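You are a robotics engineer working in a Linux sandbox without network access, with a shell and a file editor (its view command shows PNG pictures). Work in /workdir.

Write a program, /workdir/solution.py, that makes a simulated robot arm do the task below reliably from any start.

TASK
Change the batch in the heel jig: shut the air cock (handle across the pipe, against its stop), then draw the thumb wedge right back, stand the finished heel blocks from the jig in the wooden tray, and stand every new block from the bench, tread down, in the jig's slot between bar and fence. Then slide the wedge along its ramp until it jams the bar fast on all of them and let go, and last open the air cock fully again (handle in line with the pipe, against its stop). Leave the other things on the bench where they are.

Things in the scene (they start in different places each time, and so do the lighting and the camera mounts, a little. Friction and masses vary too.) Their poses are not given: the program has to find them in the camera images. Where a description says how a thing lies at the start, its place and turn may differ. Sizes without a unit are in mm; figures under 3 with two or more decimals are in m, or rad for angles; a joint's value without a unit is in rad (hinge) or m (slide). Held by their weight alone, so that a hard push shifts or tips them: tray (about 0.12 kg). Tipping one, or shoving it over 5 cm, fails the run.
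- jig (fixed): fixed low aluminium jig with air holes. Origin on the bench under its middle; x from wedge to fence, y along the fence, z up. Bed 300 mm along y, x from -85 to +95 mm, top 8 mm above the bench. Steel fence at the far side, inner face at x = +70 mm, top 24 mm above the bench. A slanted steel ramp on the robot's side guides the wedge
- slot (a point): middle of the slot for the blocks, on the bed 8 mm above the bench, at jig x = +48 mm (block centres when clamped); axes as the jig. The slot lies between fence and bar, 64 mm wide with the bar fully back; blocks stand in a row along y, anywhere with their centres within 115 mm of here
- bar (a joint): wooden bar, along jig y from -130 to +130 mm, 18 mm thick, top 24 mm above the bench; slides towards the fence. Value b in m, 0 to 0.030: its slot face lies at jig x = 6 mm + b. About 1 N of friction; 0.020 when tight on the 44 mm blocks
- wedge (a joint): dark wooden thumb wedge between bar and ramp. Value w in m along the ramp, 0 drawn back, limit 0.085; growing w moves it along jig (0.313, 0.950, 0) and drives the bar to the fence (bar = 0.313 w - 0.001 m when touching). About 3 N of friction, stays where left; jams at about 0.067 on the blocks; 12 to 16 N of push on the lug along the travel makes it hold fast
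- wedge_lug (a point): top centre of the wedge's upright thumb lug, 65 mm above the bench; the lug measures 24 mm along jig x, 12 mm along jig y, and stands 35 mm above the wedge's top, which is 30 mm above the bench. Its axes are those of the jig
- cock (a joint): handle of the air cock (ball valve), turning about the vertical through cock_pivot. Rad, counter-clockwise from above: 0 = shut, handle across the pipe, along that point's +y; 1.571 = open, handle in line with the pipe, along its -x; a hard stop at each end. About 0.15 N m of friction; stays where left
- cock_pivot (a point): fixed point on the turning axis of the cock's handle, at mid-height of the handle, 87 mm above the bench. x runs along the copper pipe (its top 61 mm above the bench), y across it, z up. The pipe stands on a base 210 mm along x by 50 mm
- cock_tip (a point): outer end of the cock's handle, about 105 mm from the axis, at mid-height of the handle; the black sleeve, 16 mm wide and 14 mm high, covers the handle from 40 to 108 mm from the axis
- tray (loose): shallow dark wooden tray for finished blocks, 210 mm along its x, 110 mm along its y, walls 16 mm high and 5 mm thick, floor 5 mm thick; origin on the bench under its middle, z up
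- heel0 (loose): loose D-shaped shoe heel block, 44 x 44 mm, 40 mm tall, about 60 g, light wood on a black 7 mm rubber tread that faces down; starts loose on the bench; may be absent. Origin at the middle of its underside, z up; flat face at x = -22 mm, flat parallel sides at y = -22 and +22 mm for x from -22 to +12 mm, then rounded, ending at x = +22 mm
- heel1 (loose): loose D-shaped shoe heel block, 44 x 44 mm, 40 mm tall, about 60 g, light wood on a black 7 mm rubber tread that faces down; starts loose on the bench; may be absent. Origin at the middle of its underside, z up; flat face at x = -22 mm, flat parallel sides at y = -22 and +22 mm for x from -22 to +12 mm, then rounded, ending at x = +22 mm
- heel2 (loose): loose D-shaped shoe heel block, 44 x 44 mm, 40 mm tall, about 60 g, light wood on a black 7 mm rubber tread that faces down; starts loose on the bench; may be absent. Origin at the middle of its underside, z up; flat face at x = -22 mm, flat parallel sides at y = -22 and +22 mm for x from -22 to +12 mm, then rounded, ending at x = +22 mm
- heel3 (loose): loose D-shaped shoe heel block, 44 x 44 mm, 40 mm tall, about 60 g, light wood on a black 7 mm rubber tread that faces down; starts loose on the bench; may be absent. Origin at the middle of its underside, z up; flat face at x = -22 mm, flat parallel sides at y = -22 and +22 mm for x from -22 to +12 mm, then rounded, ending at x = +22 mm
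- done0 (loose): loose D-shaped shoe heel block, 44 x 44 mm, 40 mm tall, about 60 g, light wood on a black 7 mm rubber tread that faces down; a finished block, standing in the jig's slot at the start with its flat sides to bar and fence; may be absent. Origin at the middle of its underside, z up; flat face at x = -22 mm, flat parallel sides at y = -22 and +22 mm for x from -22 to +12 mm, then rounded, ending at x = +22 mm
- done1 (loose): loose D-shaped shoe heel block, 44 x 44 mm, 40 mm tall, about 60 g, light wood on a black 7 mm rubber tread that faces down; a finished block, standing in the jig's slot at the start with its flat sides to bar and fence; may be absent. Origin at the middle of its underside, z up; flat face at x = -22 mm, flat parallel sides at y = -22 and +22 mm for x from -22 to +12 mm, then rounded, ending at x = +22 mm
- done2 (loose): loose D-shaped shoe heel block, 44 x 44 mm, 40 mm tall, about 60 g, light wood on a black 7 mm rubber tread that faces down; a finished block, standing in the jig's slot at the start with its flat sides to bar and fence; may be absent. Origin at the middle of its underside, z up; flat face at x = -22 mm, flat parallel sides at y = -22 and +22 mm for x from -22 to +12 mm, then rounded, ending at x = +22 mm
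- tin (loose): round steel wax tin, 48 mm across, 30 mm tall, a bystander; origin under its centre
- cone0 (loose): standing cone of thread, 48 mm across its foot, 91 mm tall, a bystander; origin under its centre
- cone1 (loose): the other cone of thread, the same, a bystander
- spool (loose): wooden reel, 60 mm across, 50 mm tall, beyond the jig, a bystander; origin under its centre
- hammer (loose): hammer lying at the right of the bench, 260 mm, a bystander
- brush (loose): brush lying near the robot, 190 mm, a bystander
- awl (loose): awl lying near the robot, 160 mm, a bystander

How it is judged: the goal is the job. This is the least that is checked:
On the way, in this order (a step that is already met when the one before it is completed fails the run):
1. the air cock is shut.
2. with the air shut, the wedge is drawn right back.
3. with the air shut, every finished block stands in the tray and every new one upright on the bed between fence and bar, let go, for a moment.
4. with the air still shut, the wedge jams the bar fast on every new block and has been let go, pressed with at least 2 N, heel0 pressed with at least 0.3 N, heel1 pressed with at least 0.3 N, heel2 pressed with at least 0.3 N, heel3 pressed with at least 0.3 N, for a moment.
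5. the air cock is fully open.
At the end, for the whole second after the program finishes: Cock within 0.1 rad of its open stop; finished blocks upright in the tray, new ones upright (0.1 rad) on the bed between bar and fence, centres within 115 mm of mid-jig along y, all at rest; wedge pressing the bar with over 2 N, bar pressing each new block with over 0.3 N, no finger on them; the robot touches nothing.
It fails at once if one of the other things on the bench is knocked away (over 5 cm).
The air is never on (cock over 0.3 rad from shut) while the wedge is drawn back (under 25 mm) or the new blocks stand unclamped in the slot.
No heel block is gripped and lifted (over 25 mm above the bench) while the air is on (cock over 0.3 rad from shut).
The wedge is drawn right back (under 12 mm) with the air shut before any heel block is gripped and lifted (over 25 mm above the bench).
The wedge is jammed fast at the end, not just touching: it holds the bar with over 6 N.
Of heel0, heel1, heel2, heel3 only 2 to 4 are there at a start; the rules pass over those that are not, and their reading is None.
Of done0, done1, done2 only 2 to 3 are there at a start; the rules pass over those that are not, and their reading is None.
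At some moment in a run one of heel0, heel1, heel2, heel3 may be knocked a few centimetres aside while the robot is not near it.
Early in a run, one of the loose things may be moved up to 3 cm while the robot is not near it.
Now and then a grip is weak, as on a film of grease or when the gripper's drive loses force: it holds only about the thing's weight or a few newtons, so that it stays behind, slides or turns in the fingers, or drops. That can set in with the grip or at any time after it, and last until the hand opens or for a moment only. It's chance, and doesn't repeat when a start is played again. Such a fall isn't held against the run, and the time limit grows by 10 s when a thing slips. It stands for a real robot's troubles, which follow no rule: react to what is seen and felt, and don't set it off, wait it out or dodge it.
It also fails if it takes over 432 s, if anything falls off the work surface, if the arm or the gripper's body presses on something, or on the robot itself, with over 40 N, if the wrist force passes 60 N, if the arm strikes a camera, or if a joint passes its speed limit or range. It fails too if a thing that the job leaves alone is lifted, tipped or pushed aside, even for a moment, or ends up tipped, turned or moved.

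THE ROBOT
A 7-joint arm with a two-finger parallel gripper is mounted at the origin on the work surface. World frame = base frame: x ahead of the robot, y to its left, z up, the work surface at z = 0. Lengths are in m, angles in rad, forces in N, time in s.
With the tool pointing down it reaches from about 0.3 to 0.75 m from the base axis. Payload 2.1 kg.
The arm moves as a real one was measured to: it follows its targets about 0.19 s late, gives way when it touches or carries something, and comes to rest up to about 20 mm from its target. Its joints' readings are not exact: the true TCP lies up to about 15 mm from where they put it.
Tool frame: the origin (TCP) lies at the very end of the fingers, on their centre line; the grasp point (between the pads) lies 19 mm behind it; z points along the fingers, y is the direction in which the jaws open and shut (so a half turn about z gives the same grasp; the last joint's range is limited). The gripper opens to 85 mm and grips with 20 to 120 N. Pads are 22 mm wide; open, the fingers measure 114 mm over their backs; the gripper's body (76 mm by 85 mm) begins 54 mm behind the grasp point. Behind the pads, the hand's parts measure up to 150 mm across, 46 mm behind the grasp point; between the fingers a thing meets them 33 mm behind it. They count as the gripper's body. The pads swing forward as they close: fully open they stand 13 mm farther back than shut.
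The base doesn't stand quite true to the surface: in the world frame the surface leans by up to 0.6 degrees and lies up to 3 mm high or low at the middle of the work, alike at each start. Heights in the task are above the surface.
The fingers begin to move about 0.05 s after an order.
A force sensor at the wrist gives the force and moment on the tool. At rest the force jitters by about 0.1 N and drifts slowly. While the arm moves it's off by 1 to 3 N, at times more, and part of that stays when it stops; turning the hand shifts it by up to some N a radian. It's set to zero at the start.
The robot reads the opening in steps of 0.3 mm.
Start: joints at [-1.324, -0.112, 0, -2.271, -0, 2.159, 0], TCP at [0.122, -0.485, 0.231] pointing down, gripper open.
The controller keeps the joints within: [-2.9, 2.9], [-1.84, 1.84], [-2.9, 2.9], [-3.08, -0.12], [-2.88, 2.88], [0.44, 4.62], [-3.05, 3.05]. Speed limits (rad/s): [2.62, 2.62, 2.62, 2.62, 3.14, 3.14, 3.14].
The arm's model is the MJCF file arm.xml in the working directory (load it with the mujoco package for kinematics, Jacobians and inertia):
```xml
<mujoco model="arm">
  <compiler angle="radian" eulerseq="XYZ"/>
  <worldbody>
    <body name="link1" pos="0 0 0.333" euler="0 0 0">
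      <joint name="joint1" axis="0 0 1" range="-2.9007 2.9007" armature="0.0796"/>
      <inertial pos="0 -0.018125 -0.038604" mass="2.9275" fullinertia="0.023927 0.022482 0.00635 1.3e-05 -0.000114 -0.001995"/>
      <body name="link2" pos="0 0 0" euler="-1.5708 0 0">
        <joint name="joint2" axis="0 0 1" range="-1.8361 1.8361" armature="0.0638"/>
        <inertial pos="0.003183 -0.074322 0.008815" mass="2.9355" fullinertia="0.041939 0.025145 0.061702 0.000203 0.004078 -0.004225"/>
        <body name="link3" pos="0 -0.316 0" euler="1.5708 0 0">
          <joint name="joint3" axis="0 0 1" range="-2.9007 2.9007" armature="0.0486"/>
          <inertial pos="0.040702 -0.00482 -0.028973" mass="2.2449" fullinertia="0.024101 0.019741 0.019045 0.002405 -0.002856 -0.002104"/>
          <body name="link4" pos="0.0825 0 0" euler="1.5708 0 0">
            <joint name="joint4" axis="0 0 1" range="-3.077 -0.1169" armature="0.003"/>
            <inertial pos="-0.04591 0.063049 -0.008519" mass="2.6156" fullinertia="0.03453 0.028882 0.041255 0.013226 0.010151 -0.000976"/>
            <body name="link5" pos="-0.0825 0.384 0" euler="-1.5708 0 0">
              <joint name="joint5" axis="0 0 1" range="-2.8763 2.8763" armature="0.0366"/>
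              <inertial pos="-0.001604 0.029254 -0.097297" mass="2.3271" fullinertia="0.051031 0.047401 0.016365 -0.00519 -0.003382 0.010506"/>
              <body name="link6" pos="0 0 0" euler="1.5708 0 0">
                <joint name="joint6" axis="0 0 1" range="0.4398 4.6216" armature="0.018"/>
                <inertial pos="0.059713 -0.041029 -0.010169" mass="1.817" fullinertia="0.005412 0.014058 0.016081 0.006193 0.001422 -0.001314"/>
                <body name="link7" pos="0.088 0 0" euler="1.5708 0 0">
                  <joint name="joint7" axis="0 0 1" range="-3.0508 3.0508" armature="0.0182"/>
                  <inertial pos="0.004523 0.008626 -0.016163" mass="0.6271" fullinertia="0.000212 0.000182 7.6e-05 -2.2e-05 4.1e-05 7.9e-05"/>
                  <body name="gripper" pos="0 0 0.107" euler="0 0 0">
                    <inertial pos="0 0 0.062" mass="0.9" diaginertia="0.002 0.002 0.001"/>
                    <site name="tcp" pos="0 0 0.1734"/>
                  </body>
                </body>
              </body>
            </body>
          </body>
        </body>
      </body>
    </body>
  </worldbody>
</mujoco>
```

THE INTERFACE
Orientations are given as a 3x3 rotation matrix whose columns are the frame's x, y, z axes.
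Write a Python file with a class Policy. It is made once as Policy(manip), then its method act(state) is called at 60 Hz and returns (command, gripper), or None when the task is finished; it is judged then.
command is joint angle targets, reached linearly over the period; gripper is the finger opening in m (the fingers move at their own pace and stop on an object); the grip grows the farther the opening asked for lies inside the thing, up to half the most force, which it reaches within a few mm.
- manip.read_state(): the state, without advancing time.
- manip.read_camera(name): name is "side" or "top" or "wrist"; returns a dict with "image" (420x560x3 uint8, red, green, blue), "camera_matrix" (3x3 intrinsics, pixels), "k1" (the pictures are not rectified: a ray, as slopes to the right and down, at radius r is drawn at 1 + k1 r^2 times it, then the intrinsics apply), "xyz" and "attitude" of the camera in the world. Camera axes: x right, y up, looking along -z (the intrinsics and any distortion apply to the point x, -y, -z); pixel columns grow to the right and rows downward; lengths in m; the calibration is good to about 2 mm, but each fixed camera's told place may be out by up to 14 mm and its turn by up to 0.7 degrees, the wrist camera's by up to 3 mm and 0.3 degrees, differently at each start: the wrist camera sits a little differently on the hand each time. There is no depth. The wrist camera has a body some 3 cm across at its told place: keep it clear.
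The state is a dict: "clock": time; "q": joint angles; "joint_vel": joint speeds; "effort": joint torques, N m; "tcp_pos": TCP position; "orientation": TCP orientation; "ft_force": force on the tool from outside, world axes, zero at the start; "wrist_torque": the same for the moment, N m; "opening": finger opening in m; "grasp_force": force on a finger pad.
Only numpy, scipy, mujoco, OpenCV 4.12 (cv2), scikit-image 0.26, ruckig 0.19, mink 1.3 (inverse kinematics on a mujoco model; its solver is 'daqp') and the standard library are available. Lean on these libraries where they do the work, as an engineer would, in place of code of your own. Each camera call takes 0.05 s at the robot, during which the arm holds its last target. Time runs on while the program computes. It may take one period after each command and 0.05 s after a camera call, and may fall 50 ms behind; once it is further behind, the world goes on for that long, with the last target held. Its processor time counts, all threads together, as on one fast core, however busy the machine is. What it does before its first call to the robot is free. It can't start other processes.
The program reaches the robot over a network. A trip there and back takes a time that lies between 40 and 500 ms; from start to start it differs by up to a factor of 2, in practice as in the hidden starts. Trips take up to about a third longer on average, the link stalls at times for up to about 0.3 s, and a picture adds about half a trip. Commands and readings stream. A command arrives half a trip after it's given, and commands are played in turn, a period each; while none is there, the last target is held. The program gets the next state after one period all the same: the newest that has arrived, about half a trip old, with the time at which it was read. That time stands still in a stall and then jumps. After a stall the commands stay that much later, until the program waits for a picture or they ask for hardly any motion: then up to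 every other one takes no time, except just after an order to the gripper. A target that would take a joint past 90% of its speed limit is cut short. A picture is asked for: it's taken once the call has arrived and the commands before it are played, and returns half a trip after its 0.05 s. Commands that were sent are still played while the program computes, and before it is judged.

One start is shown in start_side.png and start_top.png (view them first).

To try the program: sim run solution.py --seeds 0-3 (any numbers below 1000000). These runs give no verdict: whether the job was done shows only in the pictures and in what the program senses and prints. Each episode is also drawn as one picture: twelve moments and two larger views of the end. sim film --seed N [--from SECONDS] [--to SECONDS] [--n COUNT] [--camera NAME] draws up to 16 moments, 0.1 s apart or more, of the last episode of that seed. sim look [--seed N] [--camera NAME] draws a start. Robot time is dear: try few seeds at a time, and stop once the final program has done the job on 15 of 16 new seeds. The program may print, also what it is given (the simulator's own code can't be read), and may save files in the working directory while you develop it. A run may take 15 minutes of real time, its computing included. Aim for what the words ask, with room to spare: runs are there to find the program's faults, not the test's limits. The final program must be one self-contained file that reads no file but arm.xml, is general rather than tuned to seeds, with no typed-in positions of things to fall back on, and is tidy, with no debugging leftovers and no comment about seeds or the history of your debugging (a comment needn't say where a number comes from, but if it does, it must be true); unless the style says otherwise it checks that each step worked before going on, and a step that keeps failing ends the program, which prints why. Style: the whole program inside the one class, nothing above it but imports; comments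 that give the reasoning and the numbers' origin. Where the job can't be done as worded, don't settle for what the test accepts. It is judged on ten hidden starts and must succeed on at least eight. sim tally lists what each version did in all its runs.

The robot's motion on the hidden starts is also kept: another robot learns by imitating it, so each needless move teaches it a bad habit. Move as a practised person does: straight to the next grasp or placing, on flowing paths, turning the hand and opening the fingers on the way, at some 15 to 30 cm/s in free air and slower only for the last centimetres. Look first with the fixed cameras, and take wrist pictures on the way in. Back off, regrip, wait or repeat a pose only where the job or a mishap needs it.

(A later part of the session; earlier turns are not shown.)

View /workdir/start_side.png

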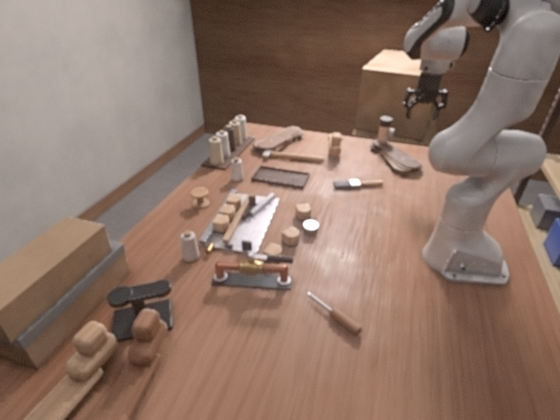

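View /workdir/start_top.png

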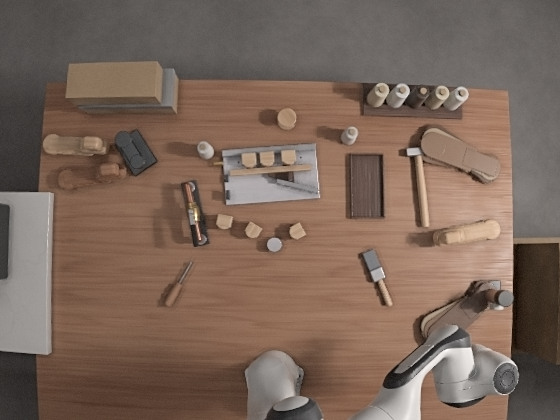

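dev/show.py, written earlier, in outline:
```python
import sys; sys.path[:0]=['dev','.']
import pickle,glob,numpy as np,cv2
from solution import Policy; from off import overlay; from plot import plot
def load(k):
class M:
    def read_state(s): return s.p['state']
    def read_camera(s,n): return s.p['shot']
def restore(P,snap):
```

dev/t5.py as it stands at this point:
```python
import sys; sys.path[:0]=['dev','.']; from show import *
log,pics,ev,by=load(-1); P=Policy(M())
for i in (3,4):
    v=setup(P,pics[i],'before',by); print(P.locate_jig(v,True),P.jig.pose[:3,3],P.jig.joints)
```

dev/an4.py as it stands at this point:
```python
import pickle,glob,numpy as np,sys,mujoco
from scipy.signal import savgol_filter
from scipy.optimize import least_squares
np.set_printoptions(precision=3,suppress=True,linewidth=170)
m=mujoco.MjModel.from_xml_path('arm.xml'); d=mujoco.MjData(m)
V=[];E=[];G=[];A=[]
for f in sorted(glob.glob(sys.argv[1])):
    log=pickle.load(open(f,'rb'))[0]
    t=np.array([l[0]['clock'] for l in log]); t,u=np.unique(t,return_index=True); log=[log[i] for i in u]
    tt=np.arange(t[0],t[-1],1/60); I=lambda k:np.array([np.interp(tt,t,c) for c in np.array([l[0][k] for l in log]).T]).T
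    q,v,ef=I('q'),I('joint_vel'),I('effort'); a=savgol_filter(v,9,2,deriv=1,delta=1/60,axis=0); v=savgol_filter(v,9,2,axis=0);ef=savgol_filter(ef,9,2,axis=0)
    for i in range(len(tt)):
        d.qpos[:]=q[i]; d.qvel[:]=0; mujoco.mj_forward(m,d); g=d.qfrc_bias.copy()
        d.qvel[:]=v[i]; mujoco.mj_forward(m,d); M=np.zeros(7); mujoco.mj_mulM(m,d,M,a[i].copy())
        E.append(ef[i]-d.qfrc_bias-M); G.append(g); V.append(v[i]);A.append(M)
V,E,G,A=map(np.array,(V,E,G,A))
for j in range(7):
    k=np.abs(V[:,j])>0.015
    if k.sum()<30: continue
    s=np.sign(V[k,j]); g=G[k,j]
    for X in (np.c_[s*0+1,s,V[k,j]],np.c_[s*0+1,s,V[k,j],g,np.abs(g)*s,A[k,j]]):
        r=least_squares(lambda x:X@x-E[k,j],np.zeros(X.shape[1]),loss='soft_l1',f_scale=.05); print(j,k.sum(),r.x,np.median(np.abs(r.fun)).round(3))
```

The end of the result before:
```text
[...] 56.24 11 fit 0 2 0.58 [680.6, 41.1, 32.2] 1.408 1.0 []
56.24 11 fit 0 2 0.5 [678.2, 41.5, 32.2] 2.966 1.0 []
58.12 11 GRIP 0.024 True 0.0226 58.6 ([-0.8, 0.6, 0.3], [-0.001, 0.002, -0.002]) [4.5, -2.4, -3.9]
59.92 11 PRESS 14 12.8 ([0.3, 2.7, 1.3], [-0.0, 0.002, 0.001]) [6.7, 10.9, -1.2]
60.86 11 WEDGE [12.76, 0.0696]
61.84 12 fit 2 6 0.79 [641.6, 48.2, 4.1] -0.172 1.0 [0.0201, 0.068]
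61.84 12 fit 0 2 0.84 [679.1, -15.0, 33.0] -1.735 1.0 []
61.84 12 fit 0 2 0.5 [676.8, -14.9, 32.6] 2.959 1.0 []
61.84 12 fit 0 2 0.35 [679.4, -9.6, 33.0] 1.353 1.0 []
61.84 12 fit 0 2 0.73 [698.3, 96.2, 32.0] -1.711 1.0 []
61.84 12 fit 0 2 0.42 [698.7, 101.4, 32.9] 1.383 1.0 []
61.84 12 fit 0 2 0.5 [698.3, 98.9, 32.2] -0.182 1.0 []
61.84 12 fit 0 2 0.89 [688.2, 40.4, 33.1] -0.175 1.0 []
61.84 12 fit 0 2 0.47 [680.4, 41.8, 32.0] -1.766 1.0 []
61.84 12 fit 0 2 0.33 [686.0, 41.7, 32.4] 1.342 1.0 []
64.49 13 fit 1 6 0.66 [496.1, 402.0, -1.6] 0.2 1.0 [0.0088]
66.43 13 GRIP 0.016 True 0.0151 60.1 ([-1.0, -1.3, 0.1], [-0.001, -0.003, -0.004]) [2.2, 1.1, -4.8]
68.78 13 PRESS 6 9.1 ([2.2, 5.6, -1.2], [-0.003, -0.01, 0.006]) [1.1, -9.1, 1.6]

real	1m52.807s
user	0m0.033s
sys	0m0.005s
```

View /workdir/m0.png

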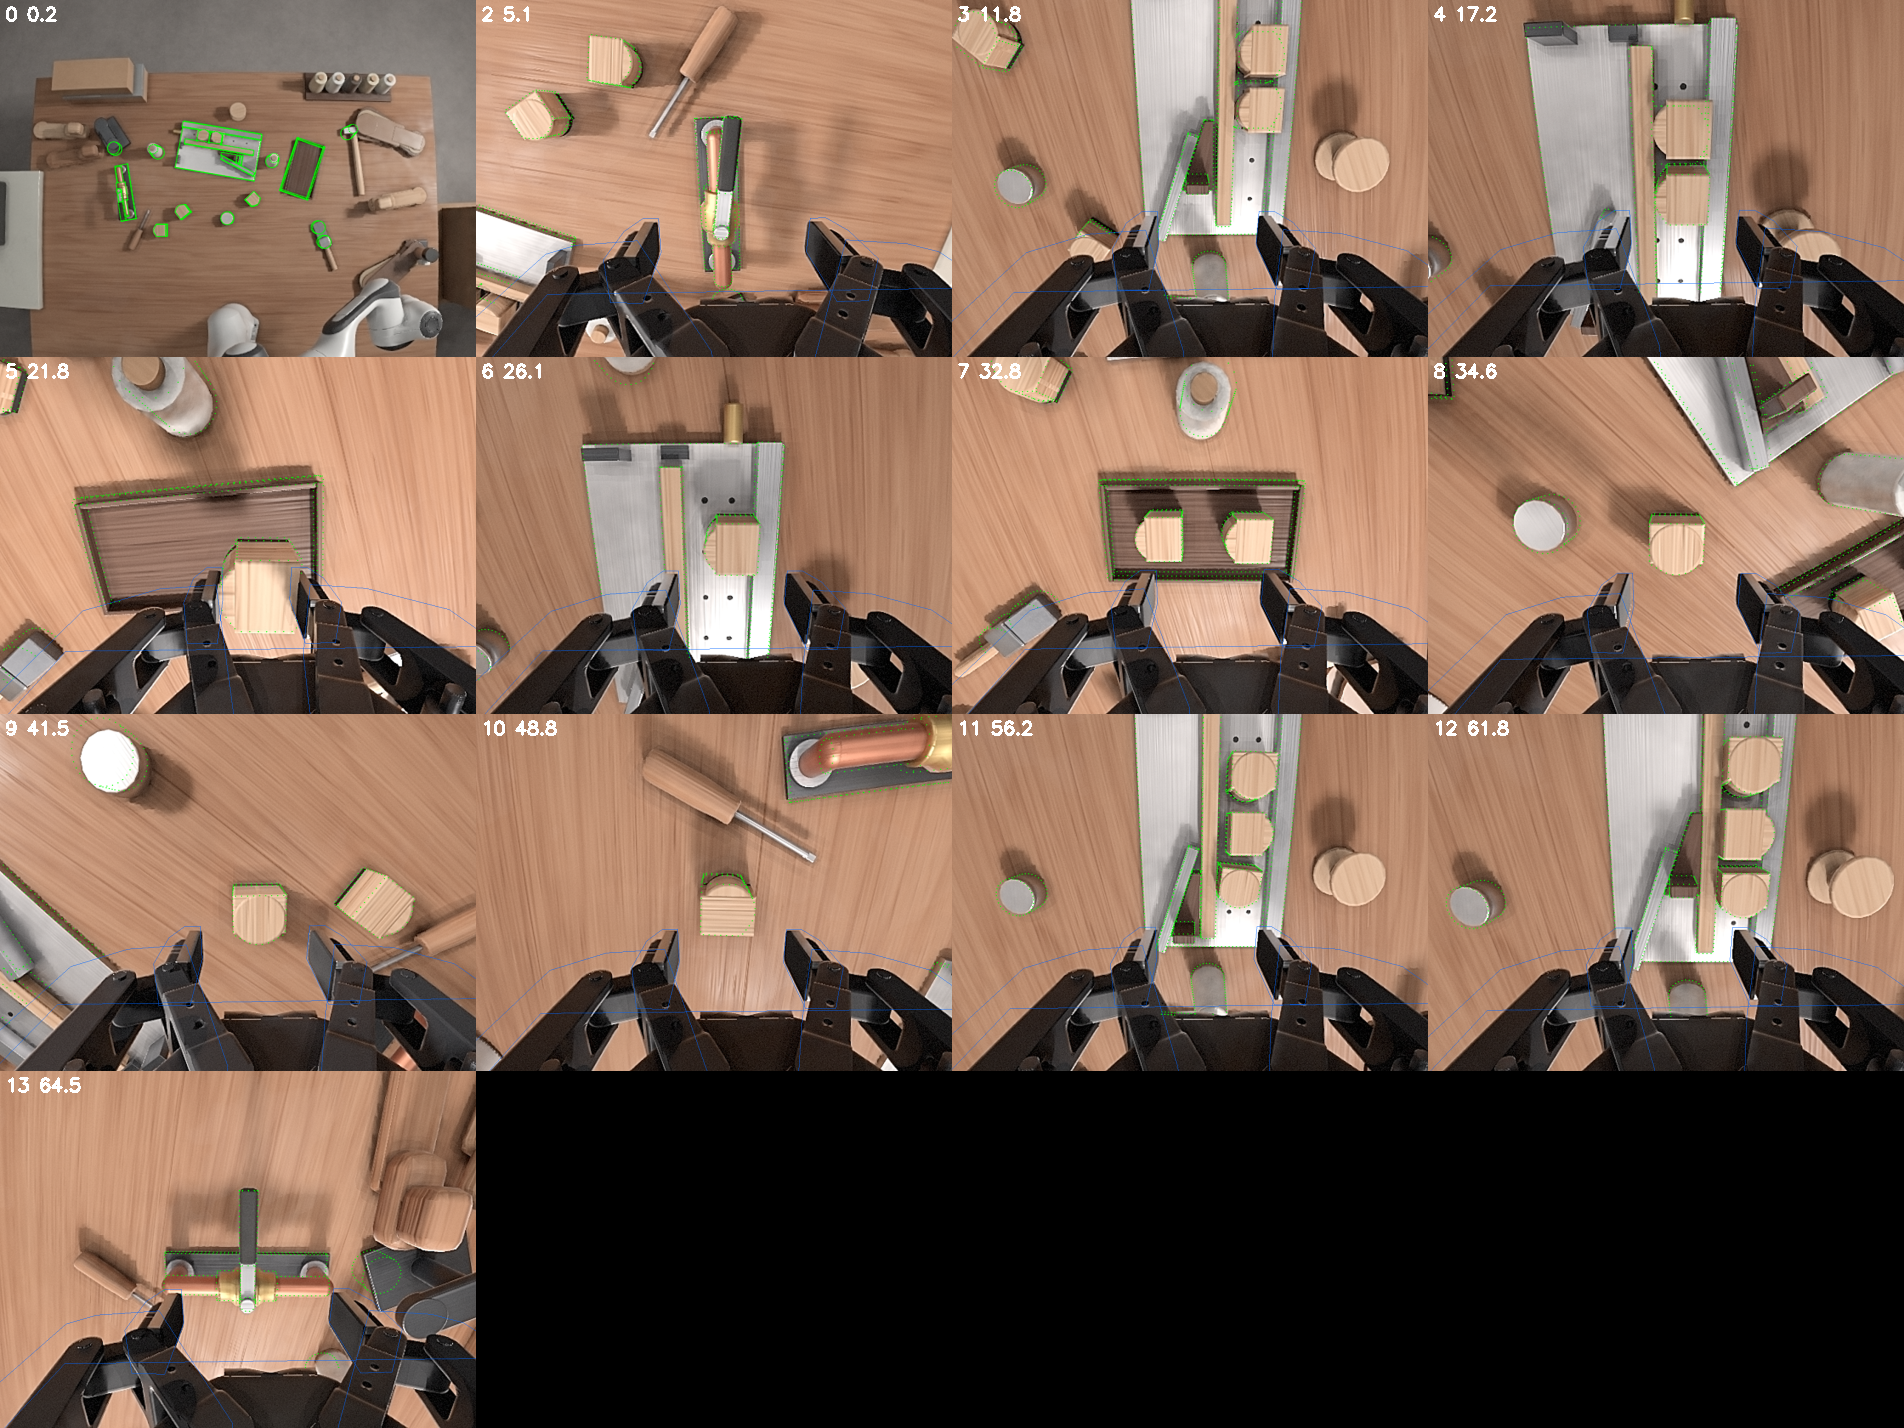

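```bash
cd /workdir; cat > dev/t5.py <<'EOF'
import sys; sys.path[:0]=['dev','.']; from show import *
np.set_printoptions(precision=1,suppress=True)
log,pics,ev,by=load(-1); P=Policy(M()); out=[]
for i in (5,7,10):
    v=setup(P,pics[i],'after',by); im=overlay(P,v,pics[i]['shot']['image'],P.things(),3)[300:1000,250:1150]
    g=lambda a:cv2.resize(cv2.cvtColor(np.uint8(np.clip(a,0,255)),cv2.COLOR_GRAY2BGR),None,fx=3,fy=3)[300:1000,250:1150]
    out.append(np.hstack([im,g(100+100*v.yellow/by)]))
cv2.imwrite('m0.png',np.vstack(out))
J=np.linalg.inv(P.jig.pose)
for l in log[::3]:
    if 38.7<l[0]['clock']<40.2: print(round(l[0]['clock'],2),P.apply(J,l[0]['tcp_pos'])*1000,P.apply(J,l[3][:3])*1000,round(l[0]['opening']*1000),round(np.arctan2(*l[0]['orientation'][1::-1,0]),2),l[0]['ft_force'])
EOF
python dev/t5.py; sim film --seed 0 --from 38.5 --to 42 --n 12 --camera top
```

View /workdir/m0.png

```text
38.73 [ 38.4 -57.5  30. ] [ 38. -57.  27.] 43 -1.74 [ 1.5 -0.7  4.3]
38.77 [ 38.4 -57.5  30. ] [ 38. -57.  27.] 43 -1.74 [ 1.5 -0.8  4.5]
38.81 [ 38.4 -57.4  30. ] [ 38. -57.  27.] 43 -1.74 [ 1.4 -0.7  4.5]
38.81 [ 38.4 -57.4  30. ] [ 38. -57.  27.] 43 -1.74 [ 1.4 -0.7  4.5]
38.93 [ 38.4 -57.5  30. ] [ 38. -57.  27.] 43 -1.74 [ 1.4 -0.7  4.4]
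38.98 [ 38.4 -57.5  30. ] [ 38. -57.  27.] 43 -1.74 [ 1.7 -0.7  4.5]
39.01 [ 38.4 -57.5  30. ] [ 38. -57.  27.] 43 -1.74 [ 1.6 -0.9  4.5]
39.04 [ 38.4 -57.5  30. ] [ 38.  -57.   27.2] 43 -1.74 [ 1.6 -0.6  4.3]
39.12 [ 38.3 -57.5  29.9] [ 38.  -57.   27.8] 45 -1.74 [ 3.1 -1.   0.5]
39.16 [ 38.  -57.6  28.9] [ 38.  -57.   29.2] 51 -1.74 [ 2.7 -1.   0.1]
39.23 [ 37.4 -57.8  26.3] [ 38.  -57.   31.9] 54 -1.74 [ 2.4 -0.5 -0.5]
39.27 [ 37.1 -57.9  24.8] [ 38.  -57.   35.9] 54 -1.74 [ 2.9 -1.  -0.7]
39.33 [ 36.9 -58.   23.4] [ 38.1 -57.   41.3] 54 -1.74 [ 2.7 -0.8 -0.8]
39.38 [ 36.8 -58.   22.5] [ 38. -57.  48.] 54 -1.74 [ 2.8 -1.  -0.3]
39.42 [ 36.9 -58.   22.3] [ 37.7 -56.8  55.5] 54 -1.74 [ 2.1 -1.1 -0.1]
39.47 [ 37.3 -57.9  22.7] [ 36.4 -56.2  63.3] 54 -1.74 [ 2.2 -0.9 -0.4]
39.53 [ 38.2 -57.8  24.7] [ 33.7 -54.7  70.5] 54 -1.74 [ 2.7 -1.  -1.5]
39.58 [ 38.4 -57.8  27.9] [ 29.  -52.3  76.6] 54 -1.74 [ 2.6 -1.  -1.3]
39.63 [ 38.8 -57.7  32.9] [ 22.3 -48.8  81.1] 54 -1.74 [ 4.2 -0.7 -0.8]
39.67 [ 39.1 -57.7  38.1] [ 13.8 -44.3  83.8] 54 -1.74 [ 3.4 -1.1 -0.5]
39.73 [ 39.4 -57.7  46.9] [  3.9 -39.1  85.2] 54 -1.74 [ 3.2 -1.9 -0.2]
39.78 [ 39.3 -57.5  55.4] [ -6.6 -33.6  85.7] 54 -1.74 [ 2.5 -2.5 -0.9]
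39.83 [ 38.5 -57.2  62.5] [-17.3 -28.   85.9] 54 -1.73 [ 2.4 -2.5 -0.7]
39.88 [ 36.2 -56.   70.5] [-28.1 -22.3  86.1] 54 -1.71 [ 4.6 -2.6  0.1]
39.93 [ 31.1 -53.   78.3] [-38.8 -16.7  86.3] 54 -1.67 [ 4.1 -2.2  1.4]
39.98 [ 25.5 -49.7  82.3] [-49.6 -11.   86.5] 55 -1.62 [ 2.8 -1.3  0.1]
40.04 [ 14.  -42.9  86. ] [-60.3  -5.4  86.8] 55 -1.52 [ 0.9 -0.   0.4]
40.08 [  7.4 -39.   86.8] [-71.1   0.3  87. ] 55 -1.47 [ 0.2 -0.5  0.4]
40.12 [ -3.1 -32.9  87. ] [-81.8   5.9  87.2] 56 -1.38 [ 0.5  0.1 -0.4]
40.18 [-15.9 -25.7  86.6] [-92.6  11.5  87.4] 56 -1.27 [ 0.2 -0.2 -0. ]
picture: /workdir/pics/part_0_0.png
```

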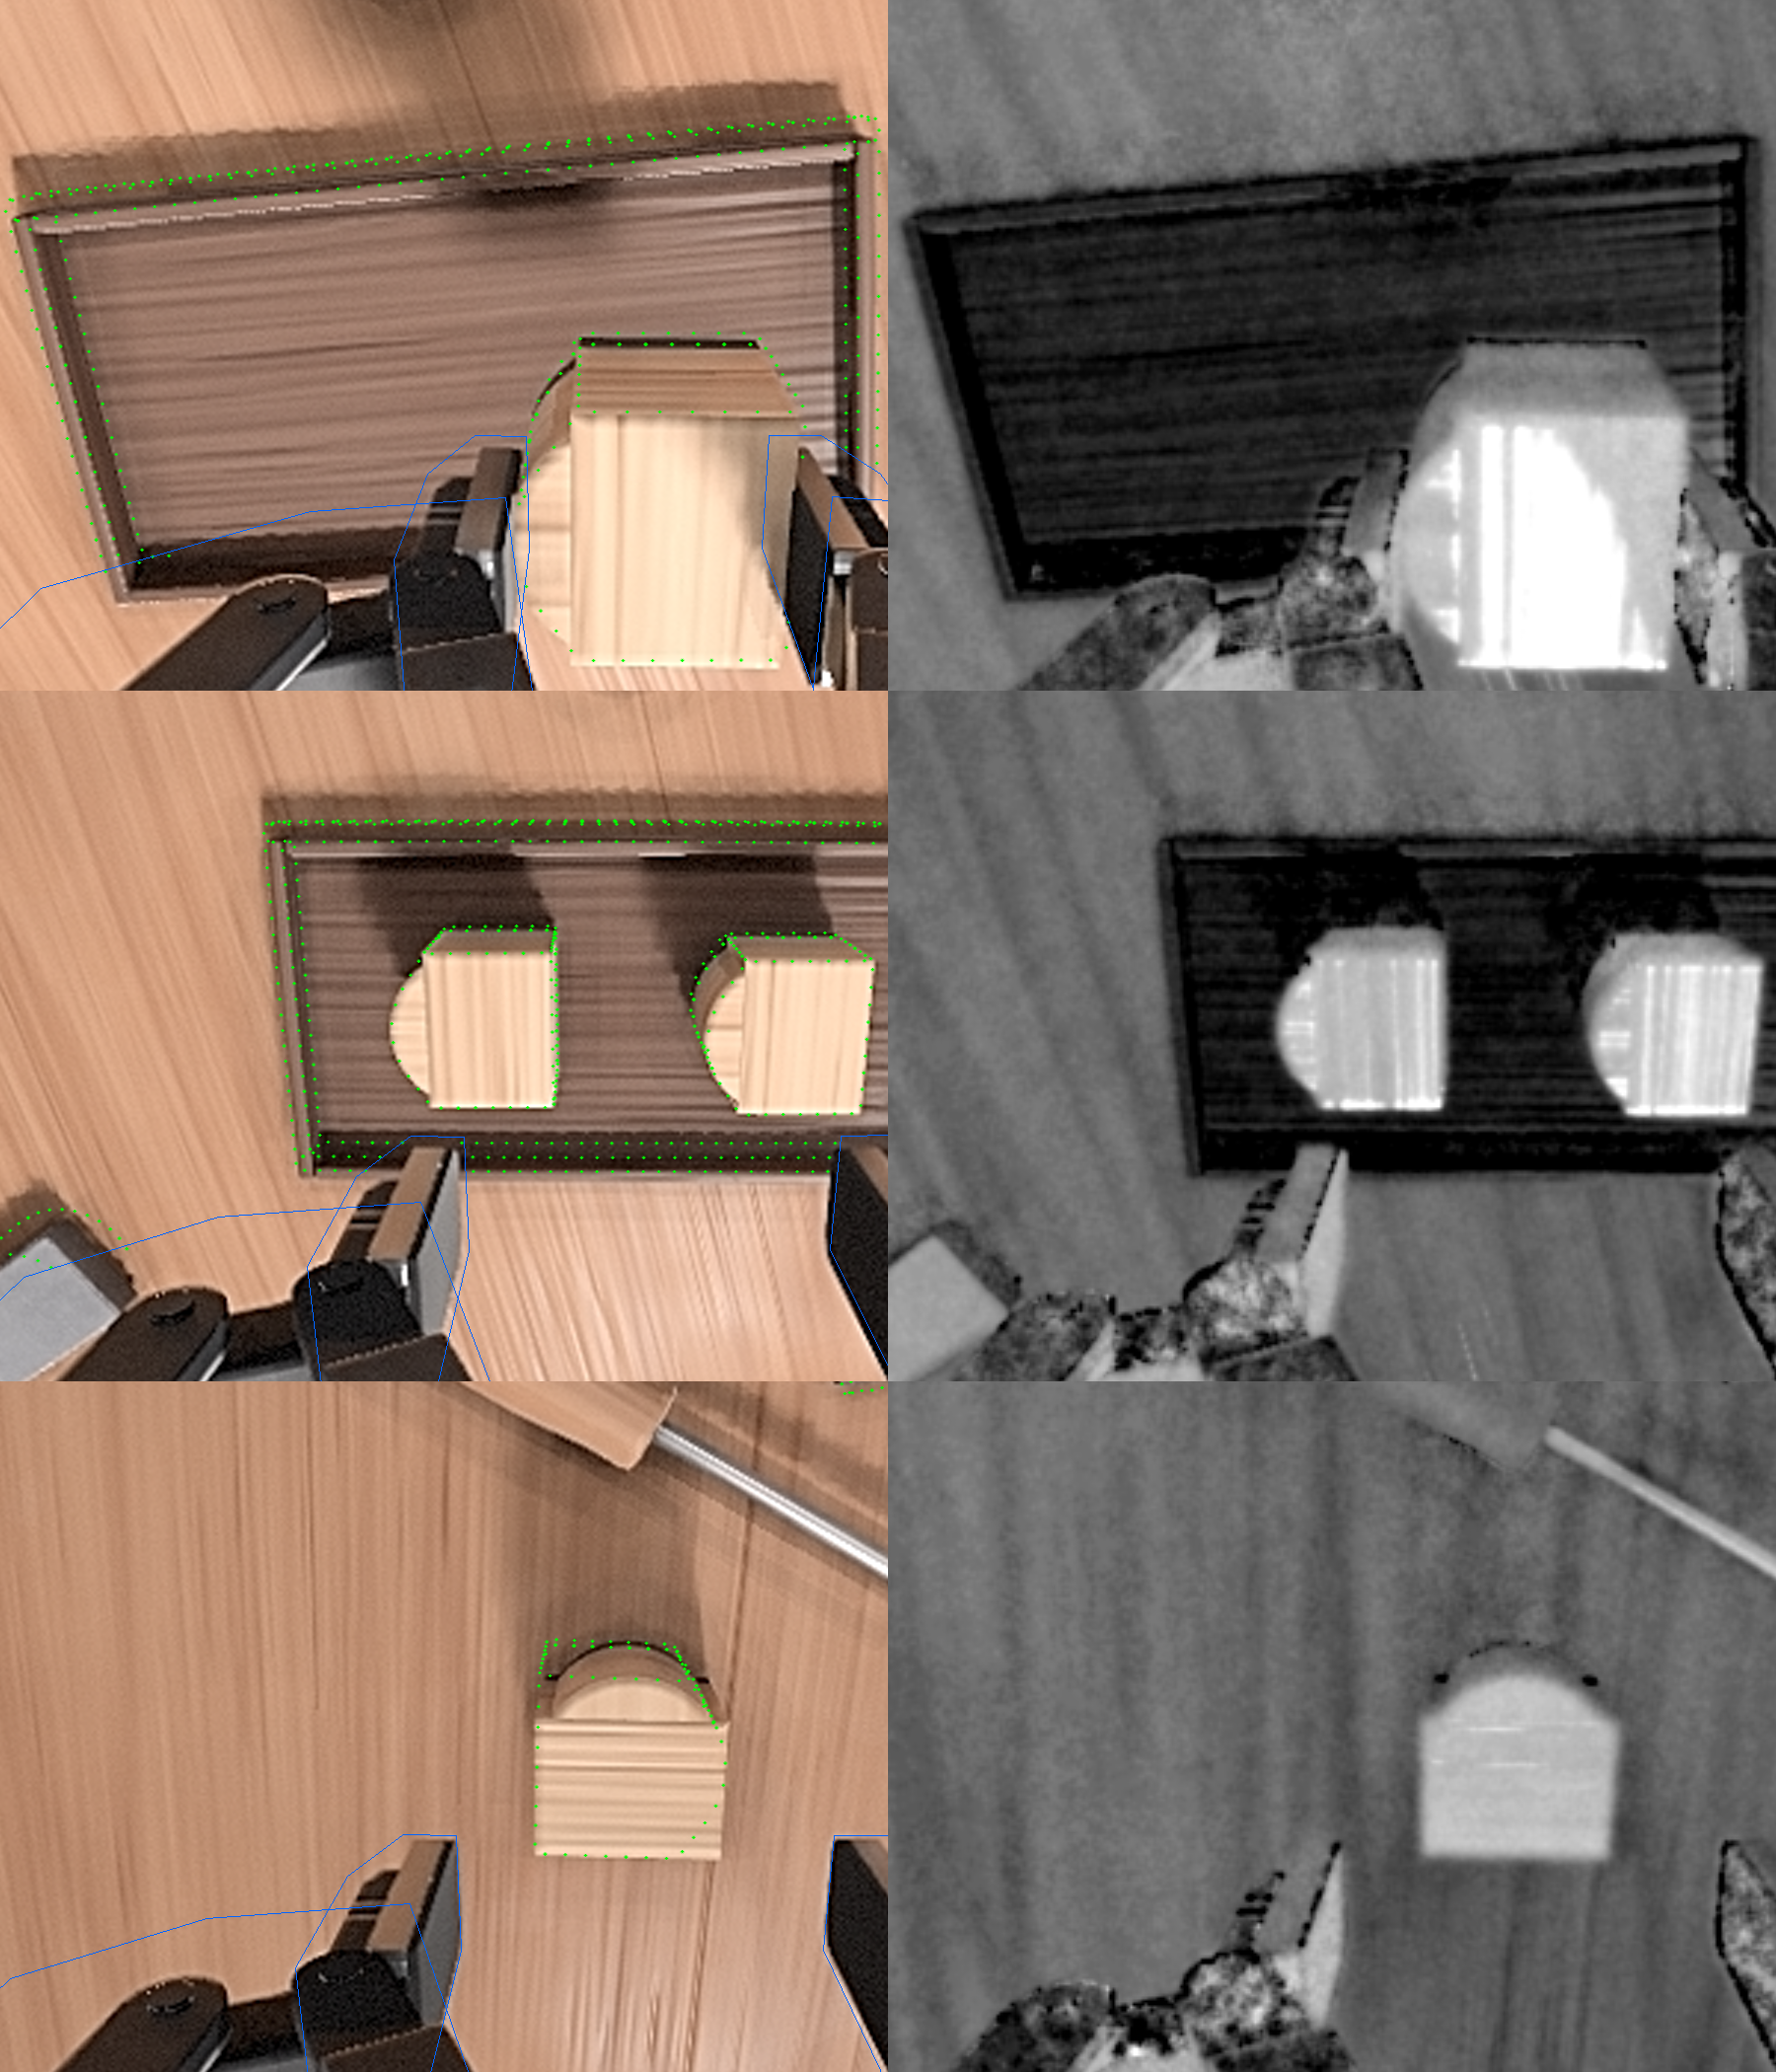

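```bash
cd /workdir; sim film --seed 0 --from 39.5 --to 55 --n 16 --camera top; python -c "
import cv2; im=cv2.imread('pics/part_0_0.png'); print(im.shape)"; ls pics | grep part; python dev/an4.py 'data/run_17992241112.pkl'
```

View /workdir/pics/film_5_0.png

```text
picture: /workdir/pics/part_1_0.png
(675, 1200, 3)
part_0_0.png
part_1_0.png
0 2090 [-0.419  0.98  -0.573] 0.176
0 2090 [-0.397  1.013 -0.689  0.     0.    -0.233] 0.221
1 2996 [-2.151  1.18   0.21 ] 0.314
1 2996 [-0.809  0.967 -0.042  0.035  0.007 -0.043] 0.177
2 504 [ 0.162  0.193 10.519] 0.37
2 504 [ 0.118  0.402  9.197  0.158  0.194 -0.357] 0.307
3 2273 [ 0.88   1.021 -0.235] 0.197
3 2273 [-0.832  0.653 -0.212  0.08   0.017 -0.008] 0.179
4 47 [-0.294  0.503 -2.076] 0.2
4 47 [ 3.994 -3.097 -4.229 -6.956  5.595  2.345] 0.066
5 2901 [0.088 0.675 0.299] 0.075
5 2901 [ 4.281  1.247  0.177 -1.793 -0.236 -0.326] 0.04
6 2243 [ 0.002  0.555 -0.07 ] 0.025
6 2243 [ 0.001  0.545 -0.062 66.731 19.577  0.81 ] 0.017
```

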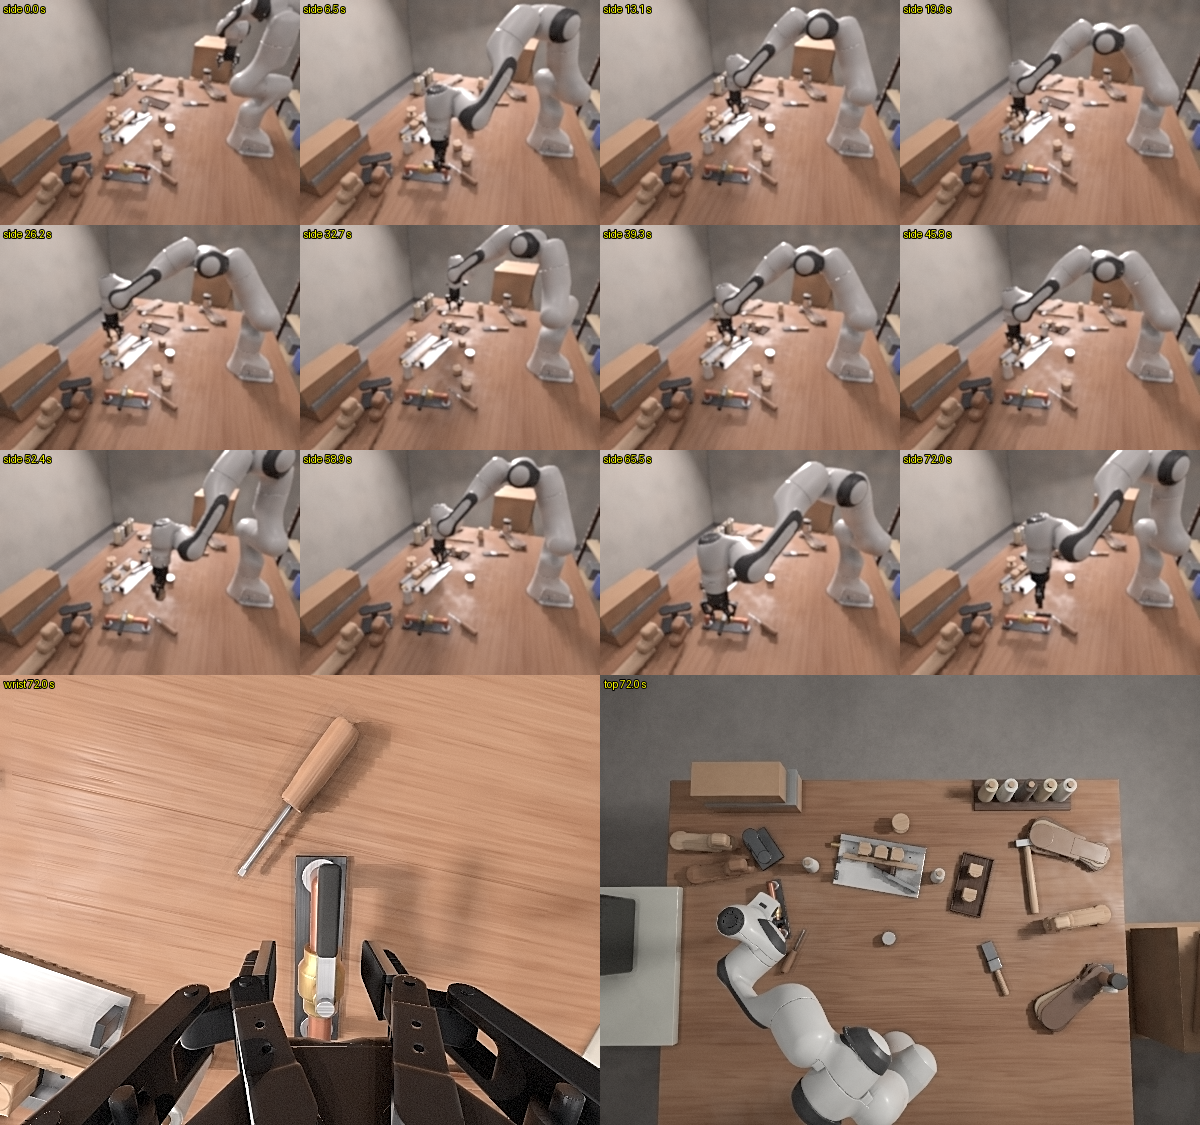

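```bash
cd /workdir; sim film --seed 0 --from 38.9 --to 40.4 --n 16 --camera wrist; sim film --seed 0 --from 45 --to 56 --n 16 --camera wrist; python -c "
import cv2,numpy as np; cv2.imwrite('m0.png',np.vstack([cv2.imread('pics/part_%d_0.png'%i) for i in (2,3)]))"
```

View /workdir/m0.png

```text
picture: /workdir/pics/part_2_0.png
picture: /workdir/pics/part_3_0.png
```

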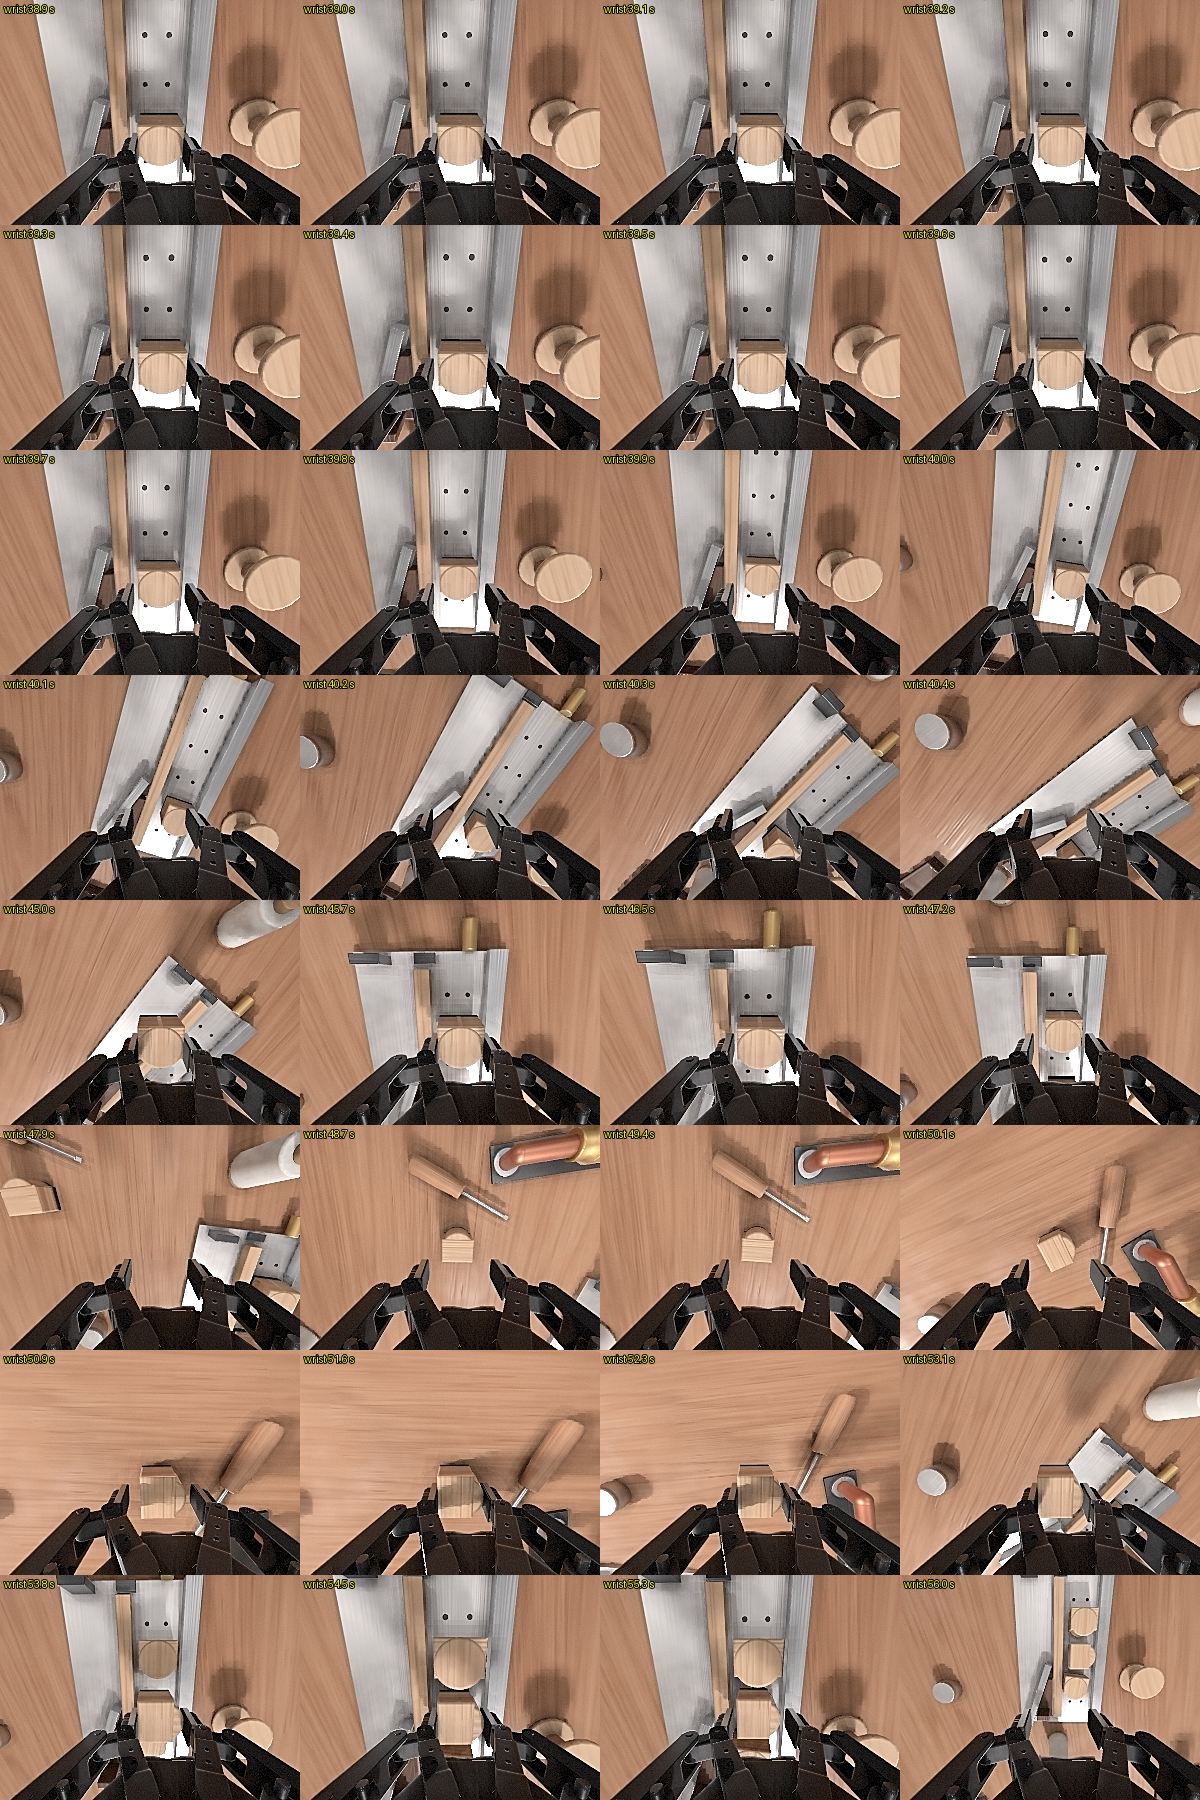

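```bash
cd /workdir; sim film --seed 0 --from 41 --to 52 --n 4 --camera top; python -c "
import cv2,numpy as np; im=cv2.imread('pics/part_4_0.png'); print(im.shape); h,w=im.shape[:2]
n=4 if w>2*h else 2; H=h//(4//n); W=w//n
cv2.imwrite('m0.png',np.hstack([cv2.resize(im[r*H+int(.3*H):r*H+int(.55*H),c*W+int(.35*W):c*W+int(.6*W)],(480,360),interpolation=cv2.INTER_CUBIC) for r in range(4//n) for c in range(n)]))"
```

View /workdir/m0.png

```text
picture: /workdir/pics/part_4_0.png
(900, 1200, 3)
```

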